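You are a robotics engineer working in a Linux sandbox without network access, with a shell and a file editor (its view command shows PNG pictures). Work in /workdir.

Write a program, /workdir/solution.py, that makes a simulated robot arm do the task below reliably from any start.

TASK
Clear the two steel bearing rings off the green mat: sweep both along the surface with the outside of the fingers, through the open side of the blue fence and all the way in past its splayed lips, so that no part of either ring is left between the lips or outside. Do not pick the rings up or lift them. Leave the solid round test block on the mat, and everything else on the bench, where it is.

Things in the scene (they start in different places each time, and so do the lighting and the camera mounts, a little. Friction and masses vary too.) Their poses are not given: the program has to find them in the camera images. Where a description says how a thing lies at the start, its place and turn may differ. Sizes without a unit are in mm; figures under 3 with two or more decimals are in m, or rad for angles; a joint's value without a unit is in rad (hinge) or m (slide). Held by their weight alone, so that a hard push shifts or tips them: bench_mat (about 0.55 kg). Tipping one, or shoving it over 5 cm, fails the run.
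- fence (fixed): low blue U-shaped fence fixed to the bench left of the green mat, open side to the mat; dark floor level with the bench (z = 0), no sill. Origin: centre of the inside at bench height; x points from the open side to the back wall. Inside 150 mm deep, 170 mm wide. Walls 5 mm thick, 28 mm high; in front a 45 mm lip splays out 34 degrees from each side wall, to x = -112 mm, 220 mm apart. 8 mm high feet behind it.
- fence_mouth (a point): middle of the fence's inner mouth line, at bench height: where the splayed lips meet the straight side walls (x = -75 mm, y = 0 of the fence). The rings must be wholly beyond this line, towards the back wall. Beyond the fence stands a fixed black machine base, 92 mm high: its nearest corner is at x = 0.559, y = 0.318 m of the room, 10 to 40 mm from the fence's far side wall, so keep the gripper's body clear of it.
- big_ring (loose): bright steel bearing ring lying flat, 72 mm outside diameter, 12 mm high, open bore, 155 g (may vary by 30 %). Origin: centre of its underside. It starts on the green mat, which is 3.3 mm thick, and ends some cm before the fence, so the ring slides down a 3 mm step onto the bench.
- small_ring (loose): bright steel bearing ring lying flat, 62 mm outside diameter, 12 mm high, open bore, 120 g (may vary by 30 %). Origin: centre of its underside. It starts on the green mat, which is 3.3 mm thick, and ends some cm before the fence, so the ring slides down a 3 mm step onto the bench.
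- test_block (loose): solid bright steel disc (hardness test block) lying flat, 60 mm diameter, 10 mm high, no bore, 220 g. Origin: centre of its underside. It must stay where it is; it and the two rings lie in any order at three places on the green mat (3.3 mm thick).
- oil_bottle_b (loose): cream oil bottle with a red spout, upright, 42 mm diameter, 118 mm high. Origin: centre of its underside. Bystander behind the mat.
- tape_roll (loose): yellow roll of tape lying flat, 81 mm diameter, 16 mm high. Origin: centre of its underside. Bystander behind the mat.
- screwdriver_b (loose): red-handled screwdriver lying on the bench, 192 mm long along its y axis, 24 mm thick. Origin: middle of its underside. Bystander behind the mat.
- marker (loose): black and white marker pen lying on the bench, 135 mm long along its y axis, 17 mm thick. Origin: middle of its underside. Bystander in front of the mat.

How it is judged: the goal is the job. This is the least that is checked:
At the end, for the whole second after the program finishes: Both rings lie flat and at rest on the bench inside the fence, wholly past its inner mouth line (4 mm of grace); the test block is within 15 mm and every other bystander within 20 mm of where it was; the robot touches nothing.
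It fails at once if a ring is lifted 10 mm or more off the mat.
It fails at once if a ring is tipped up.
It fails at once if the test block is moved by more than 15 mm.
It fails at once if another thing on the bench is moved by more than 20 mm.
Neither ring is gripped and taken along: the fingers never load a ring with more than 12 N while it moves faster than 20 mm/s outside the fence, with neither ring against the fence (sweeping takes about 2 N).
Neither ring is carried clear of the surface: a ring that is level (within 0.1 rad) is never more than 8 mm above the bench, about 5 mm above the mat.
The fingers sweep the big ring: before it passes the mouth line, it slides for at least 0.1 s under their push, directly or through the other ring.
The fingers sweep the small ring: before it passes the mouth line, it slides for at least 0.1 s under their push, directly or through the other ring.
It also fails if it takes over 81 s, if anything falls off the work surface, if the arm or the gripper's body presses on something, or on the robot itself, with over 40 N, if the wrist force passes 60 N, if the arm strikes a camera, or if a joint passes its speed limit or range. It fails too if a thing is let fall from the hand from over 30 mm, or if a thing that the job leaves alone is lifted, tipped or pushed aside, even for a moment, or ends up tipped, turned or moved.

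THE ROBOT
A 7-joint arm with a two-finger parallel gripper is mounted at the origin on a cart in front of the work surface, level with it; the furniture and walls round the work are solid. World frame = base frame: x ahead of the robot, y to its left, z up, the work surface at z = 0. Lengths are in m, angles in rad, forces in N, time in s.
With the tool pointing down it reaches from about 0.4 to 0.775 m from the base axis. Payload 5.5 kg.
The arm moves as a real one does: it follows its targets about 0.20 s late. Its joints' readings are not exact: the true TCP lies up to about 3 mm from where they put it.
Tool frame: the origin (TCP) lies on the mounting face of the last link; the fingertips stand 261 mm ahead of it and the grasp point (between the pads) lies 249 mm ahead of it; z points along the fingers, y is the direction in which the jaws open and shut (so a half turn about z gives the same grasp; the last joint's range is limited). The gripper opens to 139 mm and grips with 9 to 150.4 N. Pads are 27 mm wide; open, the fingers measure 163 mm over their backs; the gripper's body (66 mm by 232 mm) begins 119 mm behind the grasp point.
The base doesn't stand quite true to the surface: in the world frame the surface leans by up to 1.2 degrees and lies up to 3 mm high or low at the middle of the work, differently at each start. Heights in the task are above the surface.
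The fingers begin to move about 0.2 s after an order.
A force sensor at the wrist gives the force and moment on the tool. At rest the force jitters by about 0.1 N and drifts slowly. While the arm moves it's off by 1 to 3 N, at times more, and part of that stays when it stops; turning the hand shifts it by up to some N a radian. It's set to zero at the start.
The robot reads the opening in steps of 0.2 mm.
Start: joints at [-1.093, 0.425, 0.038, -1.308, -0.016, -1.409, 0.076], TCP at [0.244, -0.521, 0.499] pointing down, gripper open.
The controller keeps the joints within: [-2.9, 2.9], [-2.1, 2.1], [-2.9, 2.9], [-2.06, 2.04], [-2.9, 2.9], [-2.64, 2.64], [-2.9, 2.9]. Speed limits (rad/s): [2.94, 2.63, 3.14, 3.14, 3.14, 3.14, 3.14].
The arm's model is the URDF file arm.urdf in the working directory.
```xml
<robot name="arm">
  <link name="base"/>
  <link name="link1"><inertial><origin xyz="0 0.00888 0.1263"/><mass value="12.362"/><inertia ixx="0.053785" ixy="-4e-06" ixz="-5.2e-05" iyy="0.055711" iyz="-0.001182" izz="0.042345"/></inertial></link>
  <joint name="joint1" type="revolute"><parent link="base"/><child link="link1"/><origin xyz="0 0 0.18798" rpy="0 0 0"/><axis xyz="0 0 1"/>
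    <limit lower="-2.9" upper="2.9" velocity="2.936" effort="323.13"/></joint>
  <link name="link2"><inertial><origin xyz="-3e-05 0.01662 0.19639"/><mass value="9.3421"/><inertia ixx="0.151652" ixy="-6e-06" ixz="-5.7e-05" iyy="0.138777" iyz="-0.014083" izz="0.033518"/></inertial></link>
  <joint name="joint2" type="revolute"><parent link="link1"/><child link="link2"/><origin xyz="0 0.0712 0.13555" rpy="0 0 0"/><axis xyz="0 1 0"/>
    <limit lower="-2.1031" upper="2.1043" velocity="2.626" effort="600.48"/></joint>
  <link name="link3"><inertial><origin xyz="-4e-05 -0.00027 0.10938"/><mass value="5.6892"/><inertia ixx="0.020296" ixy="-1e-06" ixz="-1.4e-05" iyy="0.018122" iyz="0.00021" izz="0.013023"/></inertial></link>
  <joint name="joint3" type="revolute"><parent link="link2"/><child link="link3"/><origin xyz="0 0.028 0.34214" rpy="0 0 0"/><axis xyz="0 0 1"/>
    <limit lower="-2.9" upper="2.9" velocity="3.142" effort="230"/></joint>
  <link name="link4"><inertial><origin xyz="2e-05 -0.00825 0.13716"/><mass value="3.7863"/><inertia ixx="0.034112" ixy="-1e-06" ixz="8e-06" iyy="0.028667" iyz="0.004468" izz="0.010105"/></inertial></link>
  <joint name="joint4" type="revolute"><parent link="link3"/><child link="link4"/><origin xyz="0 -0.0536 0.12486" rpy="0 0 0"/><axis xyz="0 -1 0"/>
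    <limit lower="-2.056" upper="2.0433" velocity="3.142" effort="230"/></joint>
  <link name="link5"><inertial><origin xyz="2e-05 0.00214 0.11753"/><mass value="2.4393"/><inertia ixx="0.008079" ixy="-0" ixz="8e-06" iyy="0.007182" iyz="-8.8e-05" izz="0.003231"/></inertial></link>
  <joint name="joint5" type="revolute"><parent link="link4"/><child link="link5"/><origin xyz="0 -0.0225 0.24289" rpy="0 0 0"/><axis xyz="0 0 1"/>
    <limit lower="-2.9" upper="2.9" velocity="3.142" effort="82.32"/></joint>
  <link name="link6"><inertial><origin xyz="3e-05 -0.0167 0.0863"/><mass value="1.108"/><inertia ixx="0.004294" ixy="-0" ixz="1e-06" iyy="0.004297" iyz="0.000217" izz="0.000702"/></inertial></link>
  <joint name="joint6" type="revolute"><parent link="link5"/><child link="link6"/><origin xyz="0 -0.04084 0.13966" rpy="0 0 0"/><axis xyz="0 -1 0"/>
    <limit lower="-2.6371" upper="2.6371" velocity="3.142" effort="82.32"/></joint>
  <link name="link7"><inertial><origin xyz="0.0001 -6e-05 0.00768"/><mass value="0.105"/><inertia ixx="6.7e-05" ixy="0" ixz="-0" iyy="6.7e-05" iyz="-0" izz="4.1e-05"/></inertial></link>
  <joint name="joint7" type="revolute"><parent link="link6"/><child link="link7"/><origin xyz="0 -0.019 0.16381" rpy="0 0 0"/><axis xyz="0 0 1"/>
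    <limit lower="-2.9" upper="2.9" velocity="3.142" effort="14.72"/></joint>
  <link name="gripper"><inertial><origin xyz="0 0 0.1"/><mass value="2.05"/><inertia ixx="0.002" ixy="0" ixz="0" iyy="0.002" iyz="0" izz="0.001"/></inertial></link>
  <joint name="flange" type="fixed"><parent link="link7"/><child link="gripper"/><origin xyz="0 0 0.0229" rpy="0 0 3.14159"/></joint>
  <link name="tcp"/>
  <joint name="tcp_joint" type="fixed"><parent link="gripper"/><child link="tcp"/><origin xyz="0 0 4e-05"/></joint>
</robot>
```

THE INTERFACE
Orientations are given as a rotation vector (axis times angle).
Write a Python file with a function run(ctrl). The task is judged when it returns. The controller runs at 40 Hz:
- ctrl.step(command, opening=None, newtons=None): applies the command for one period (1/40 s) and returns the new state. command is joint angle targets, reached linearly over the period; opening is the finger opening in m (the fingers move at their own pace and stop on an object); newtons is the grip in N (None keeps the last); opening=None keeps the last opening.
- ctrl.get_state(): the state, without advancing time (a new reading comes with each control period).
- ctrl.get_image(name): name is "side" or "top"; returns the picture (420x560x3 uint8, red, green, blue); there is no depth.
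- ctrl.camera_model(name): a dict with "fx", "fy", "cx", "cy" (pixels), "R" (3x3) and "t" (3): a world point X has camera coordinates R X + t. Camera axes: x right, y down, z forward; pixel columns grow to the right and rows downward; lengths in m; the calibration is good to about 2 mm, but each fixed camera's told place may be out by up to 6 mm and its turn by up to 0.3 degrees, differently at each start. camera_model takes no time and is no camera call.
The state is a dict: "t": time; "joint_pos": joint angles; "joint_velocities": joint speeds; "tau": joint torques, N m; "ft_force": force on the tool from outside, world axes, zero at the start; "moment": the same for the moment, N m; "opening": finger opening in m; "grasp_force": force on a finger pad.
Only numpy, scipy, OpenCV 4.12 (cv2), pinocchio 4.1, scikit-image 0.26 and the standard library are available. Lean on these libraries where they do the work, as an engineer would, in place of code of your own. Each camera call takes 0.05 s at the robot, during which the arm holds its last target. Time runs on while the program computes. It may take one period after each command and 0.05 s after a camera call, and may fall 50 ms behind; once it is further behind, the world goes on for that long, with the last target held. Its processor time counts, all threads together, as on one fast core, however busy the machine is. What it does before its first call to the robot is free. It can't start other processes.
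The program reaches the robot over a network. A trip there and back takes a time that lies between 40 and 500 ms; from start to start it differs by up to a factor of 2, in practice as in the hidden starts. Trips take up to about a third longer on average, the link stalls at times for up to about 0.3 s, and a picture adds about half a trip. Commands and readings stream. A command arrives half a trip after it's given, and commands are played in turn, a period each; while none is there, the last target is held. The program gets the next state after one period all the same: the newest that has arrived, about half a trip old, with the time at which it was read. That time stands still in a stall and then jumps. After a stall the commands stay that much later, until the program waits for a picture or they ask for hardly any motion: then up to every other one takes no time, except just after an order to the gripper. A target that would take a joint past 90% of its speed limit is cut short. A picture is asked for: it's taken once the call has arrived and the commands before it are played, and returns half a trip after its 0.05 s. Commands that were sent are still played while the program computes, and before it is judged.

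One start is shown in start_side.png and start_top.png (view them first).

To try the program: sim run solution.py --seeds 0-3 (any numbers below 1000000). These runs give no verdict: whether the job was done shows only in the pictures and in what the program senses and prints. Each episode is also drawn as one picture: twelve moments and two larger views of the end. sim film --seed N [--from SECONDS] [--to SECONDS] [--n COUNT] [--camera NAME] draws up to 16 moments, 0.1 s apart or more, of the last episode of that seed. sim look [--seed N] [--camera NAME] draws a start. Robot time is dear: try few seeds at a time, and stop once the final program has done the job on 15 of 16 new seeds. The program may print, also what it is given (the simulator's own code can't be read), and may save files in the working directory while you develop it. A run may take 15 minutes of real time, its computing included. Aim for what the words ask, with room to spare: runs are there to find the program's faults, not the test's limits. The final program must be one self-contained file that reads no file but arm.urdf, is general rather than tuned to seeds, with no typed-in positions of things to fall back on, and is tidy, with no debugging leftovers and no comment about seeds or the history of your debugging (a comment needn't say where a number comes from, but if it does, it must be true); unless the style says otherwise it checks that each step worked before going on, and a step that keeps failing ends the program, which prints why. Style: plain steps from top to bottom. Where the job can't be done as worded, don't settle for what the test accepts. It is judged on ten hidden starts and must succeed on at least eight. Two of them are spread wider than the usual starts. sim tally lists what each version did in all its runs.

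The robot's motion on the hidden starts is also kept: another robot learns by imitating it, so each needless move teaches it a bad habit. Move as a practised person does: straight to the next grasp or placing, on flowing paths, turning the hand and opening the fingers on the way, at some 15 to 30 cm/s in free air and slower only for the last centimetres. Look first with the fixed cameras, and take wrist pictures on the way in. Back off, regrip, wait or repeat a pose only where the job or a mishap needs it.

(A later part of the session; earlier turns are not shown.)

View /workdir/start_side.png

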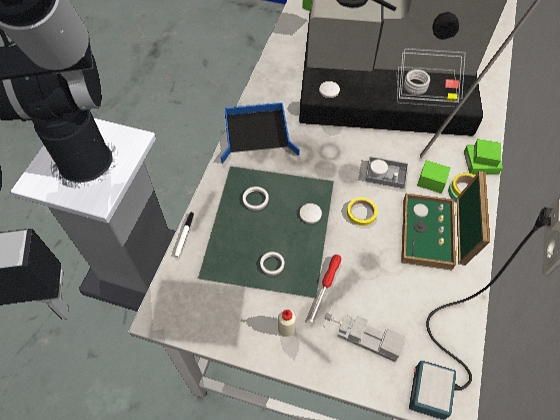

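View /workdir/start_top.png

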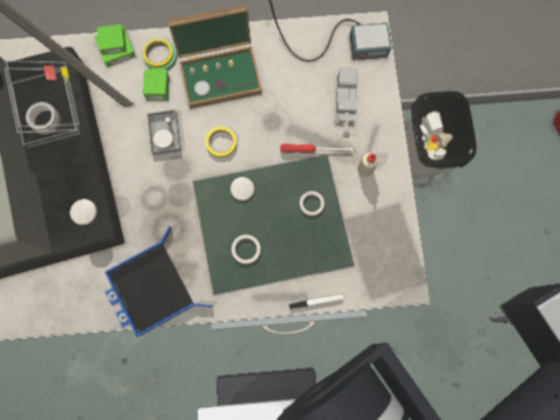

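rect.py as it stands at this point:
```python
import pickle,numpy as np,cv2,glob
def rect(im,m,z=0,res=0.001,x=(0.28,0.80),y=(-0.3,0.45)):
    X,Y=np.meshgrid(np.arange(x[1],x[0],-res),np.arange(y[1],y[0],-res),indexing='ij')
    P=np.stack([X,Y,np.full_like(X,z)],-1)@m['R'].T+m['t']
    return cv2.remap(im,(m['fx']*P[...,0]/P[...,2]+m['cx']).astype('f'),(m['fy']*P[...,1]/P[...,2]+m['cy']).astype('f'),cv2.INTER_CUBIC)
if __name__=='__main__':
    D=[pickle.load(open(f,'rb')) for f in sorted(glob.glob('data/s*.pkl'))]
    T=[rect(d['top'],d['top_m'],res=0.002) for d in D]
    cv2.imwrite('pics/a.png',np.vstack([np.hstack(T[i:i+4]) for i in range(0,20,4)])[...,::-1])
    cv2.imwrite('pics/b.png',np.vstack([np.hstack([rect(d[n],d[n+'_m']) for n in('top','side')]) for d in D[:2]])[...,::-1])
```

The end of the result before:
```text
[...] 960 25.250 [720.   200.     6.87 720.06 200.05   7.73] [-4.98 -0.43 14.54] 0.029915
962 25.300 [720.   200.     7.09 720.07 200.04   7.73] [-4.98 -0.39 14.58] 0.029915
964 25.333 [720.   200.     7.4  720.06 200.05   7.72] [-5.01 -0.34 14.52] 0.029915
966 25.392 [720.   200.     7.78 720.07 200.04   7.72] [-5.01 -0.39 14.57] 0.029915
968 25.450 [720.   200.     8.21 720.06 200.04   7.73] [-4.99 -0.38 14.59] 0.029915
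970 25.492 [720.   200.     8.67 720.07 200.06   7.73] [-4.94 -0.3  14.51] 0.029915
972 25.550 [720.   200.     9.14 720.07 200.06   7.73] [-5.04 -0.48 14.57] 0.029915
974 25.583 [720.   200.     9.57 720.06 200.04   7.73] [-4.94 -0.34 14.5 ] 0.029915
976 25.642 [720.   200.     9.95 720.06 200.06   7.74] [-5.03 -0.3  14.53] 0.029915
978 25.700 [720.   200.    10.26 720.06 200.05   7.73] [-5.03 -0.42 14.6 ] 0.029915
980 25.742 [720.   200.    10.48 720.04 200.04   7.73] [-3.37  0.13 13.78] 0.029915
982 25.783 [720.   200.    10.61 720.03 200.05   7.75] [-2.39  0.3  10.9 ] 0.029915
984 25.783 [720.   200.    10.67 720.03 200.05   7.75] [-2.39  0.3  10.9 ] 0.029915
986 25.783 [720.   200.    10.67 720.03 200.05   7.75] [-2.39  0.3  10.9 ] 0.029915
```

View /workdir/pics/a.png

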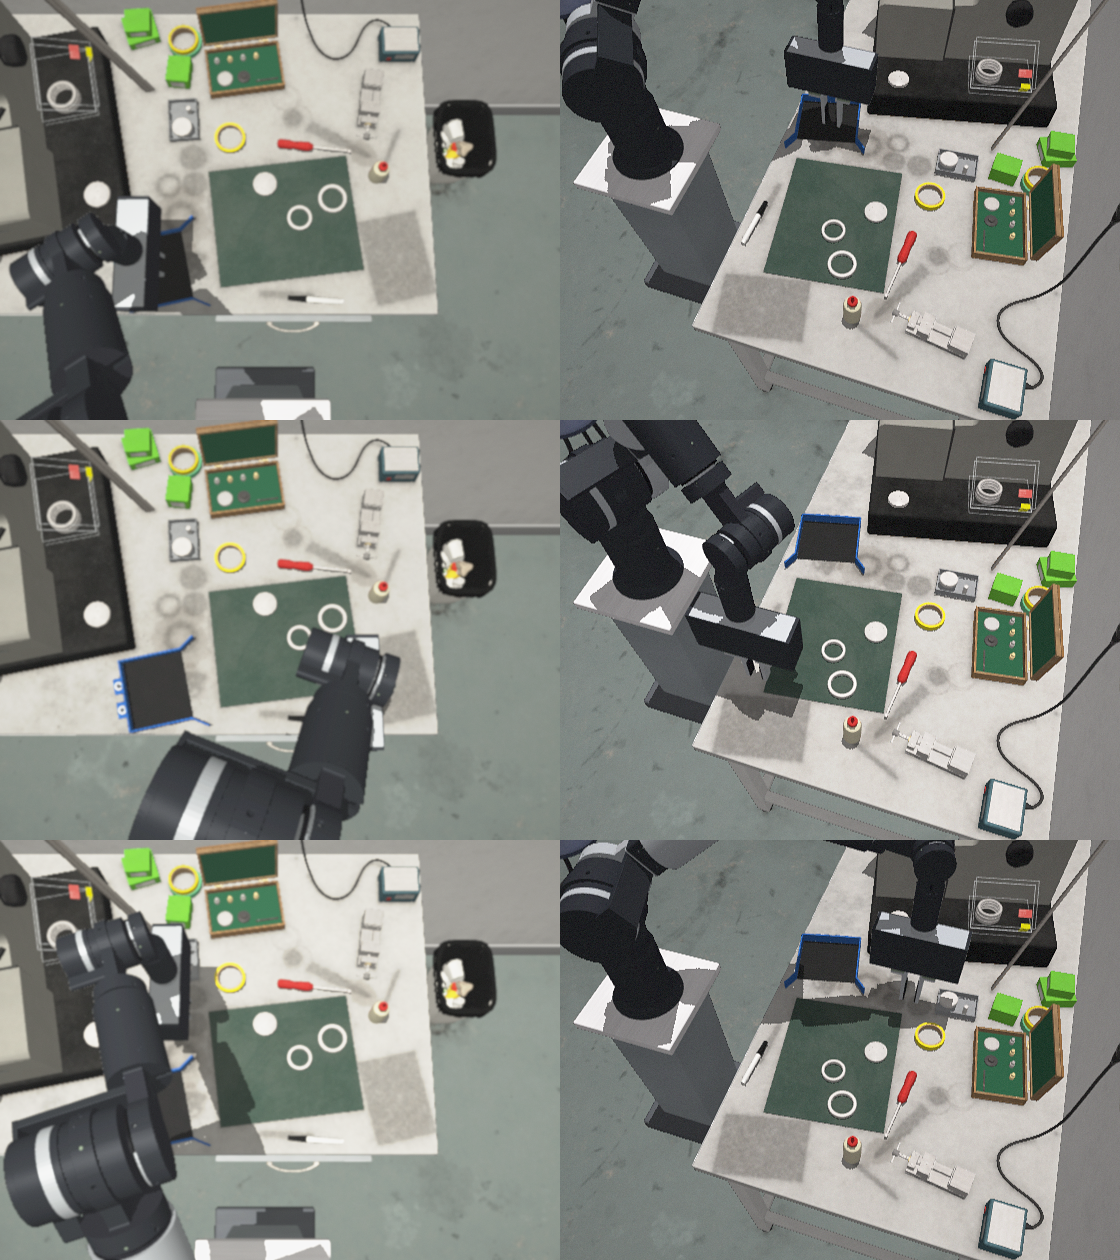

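```bash
cd /workdir; python - <<'E'
import pickle,numpy as np,cv2
o=pickle.load(open('probe.pkl','rb'))
a=o['im0'][1][30:170,210:350];b=o['im2'][1][60:200,290:430];c=o['im1'][1][150:290,120:260]
g=lambda x:cv2.resize((255*(x/255.)**.6).astype('uint8'),None,fx=4,fy=4,interpolation=cv2.INTER_CUBIC)
cv2.imwrite('pics/a.png',np.hstack([g(a),g(b),g(c)])[...,::-1])
E
sim film --seed 0 --from 0 --to 3 --n 4 --camera side; sim film --seed 0 --camera foo
```

View /workdir/pics/a.png

```text
picture: /workdir/pics/part_0_0.png
refused: cameras: side, top
```

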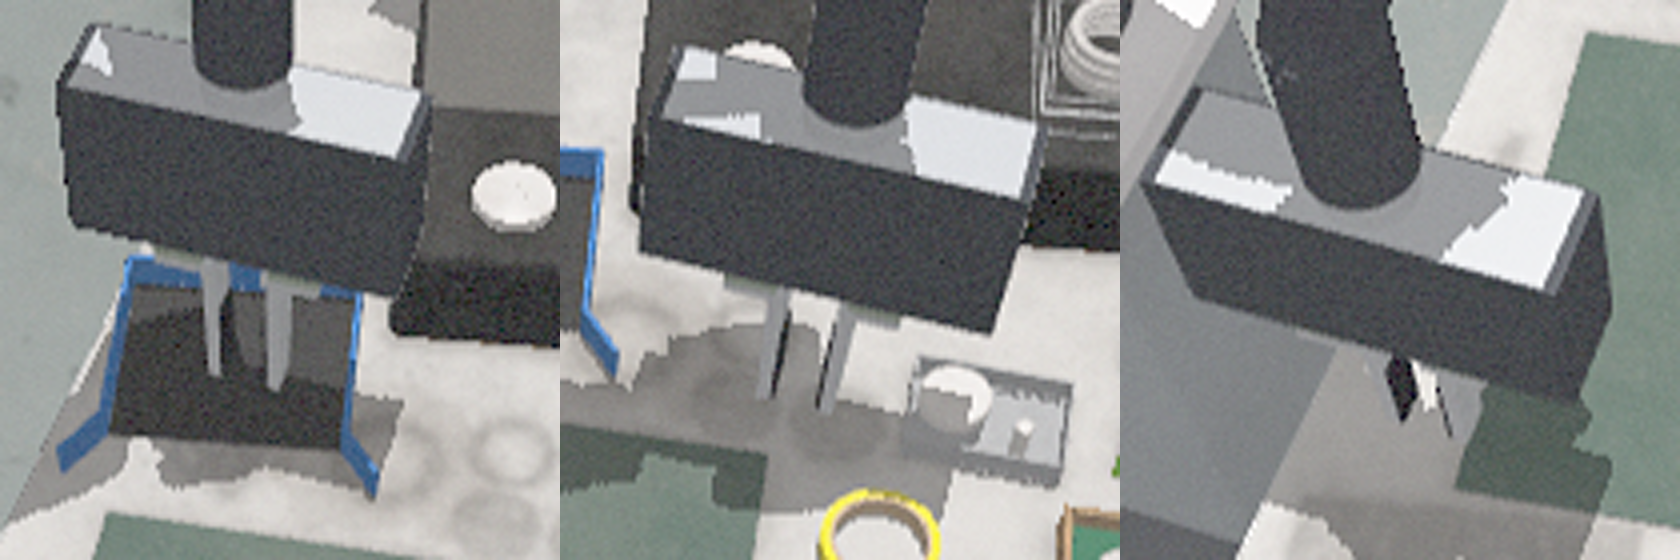

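```bash
cd /workdir; cat > insp.py <<'E'
from rect import *
D={int(f[-7:-4]):pickle.load(open(f,'rb')) for f in sorted(glob.glob('data/s*.pkl'))}
rows=[]
for s in (2,11,14):
    d=D[s]
    rows.append(np.hstack([rect(d[n],d[n+'_m'],res=0.0008,x=(0.34,0.76),y=(-0.22,0.40)) for n in('top','side')]))
cv2.imwrite('pics/a.png',np.vstack(rows)[...,::-1])
for s,d in D.items():
    print(s,[np.round(-d[n]['R'].T@d[n]['t'],3) for n in('top_m','side_m')],[ (lambda r:(r[330,400],r[260,620],r[350,180],r[490,100]))(rect(d[n],d[n+'_m'])) for n in ('top',)])
E
python insp.py | sed 's/array//g;s/, dtype=uint8//g'
```

View /workdir/pics/a.png

```text
0 [([ 0.341, -0.03 ,  1.328]), ([ 0.81 , -0.705,  1.146])] [(([81, 98, 87]), ([77, 94, 80]), ([56, 55, 54]), ([126, 133, 127]))]
1 [([ 0.362, -0.025,  1.325]), ([ 0.847, -0.686,  1.171])] [(([75, 91, 77]), ([78, 95, 81]), ([51, 49, 46]), ([127, 133, 120]))]
2 [([ 0.322, -0.052,  1.348]), ([ 0.829, -0.708,  1.16 ])] [(([ 86, 104,  90]), ([78, 95, 82]), ([50, 50, 48]), ([133, 142, 132]))]
3 [([ 0.315, -0.042,  1.337]), ([ 0.787, -0.701,  1.164])] [(([79, 97, 86]), ([ 88, 102,  92]), ([53, 55, 54]), ([122, 131, 127]))]
4 [([ 0.358, -0.023,  1.323]), ([ 0.831, -0.682,  1.178])] [(([ 82, 101,  89]), ([ 84, 101,  89]), ([54, 51, 51]), ([112, 124, 122]))]
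5 [([ 0.317, -0.051,  1.346]), ([ 0.839, -0.717,  1.148])] [(([ 85, 101,  88]), ([ 83, 100,  85]), ([50, 46, 45]), ([110, 123, 123]))]
6 [([ 0.344, -0.051,  1.354]), ([ 0.83 , -0.701,  1.172])] [(([81, 95, 86]), ([79, 91, 83]), ([53, 53, 54]), ([102, 109, 107]))]
7 [([ 0.329, -0.039,  1.316]), ([ 0.801, -0.73 ,  1.138])] [(([73, 89, 78]), ([69, 85, 75]), ([44, 44, 42]), ([108, 116, 113]))]
8 [([ 0.325, -0.019,  1.341]), ([ 0.847, -0.682,  1.167])] [(([ 88, 106,  87]), ([ 85, 101,  84]), ([55, 53, 52]), ([113, 127, 130]))]
9 [([ 0.332, -0.023,  1.347]), ([ 0.844, -0.703,  1.159])] [(([80, 99, 86]), ([75, 91, 79]), ([54, 53, 51]), ([117, 127, 124]))]
10 [([ 0.348, -0.042,  1.356]), ([ 0.84 , -0.68 ,  1.144])] [(([ 89, 104,  92]), ([ 88, 102,  89]), ([66, 65, 65]), ([135, 141, 133]))]
11 [([ 0.307, -0.021,  1.314]), ([ 0.806, -0.687,  1.159])] [(([73, 90, 79]), ([74, 89, 78]), ([49, 47, 48]), ([126, 134, 127]))]
12 [([ 0.303, -0.023,  1.348]), ([ 0.818, -0.692,  1.182])] [(([ 80, 100,  87]), ([81, 99, 87]), ([48, 47, 47]), ([123, 134, 128]))]
13 [([ 0.356, -0.049,  1.33 ]), ([ 0.851, -0.716,  1.149])] [(([ 84, 101,  91]), ([82, 98, 88]), ([61, 61, 60]), ([123, 133, 126]))]
14 [([ 0.304, -0.022,  1.316]), ([ 0.832, -0.669,  1.162])] [(([140, 136, 129]), ([ 86, 103,  90]), ([53, 50, 48]), ([137, 143, 136]))]
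15 [([ 0.315, -0.063,  1.314]), ([ 0.838, -0.727,  1.157])] [(([ 92, 108,  94]), ([ 90, 107,  94]), ([64, 63, 61]), ([117, 125, 122]))]
16 [([ 0.318, -0.022,  1.353]), ([ 0.847, -0.691,  1.177])] [(([ 80, 100,  86]), ([78, 99, 86]), ([52, 52, 52]), ([116, 128, 125]))]
17 [([ 0.331, -0.04 ,  1.316]), ([ 0.815, -0.73 ,  1.161])] [(([76, 87, 73]), ([79, 88, 76]), ([55, 54, 51]), ([111, 123, 112]))]
18 [([ 0.289, -0.044,  1.341]), ([ 0.795, -0.698,  1.188])] [(([80, 96, 83]), ([77, 92, 80]), ([49, 49, 46]), ([124, 130, 123]))]
19 [([ 0.306, -0.051,  1.343]), ([ 0.805, -0.689,  1.151])] [(([84, 98, 88]), ([ 90, 100,  91]), ([61, 59, 58]), ([123, 131, 125]))]
```

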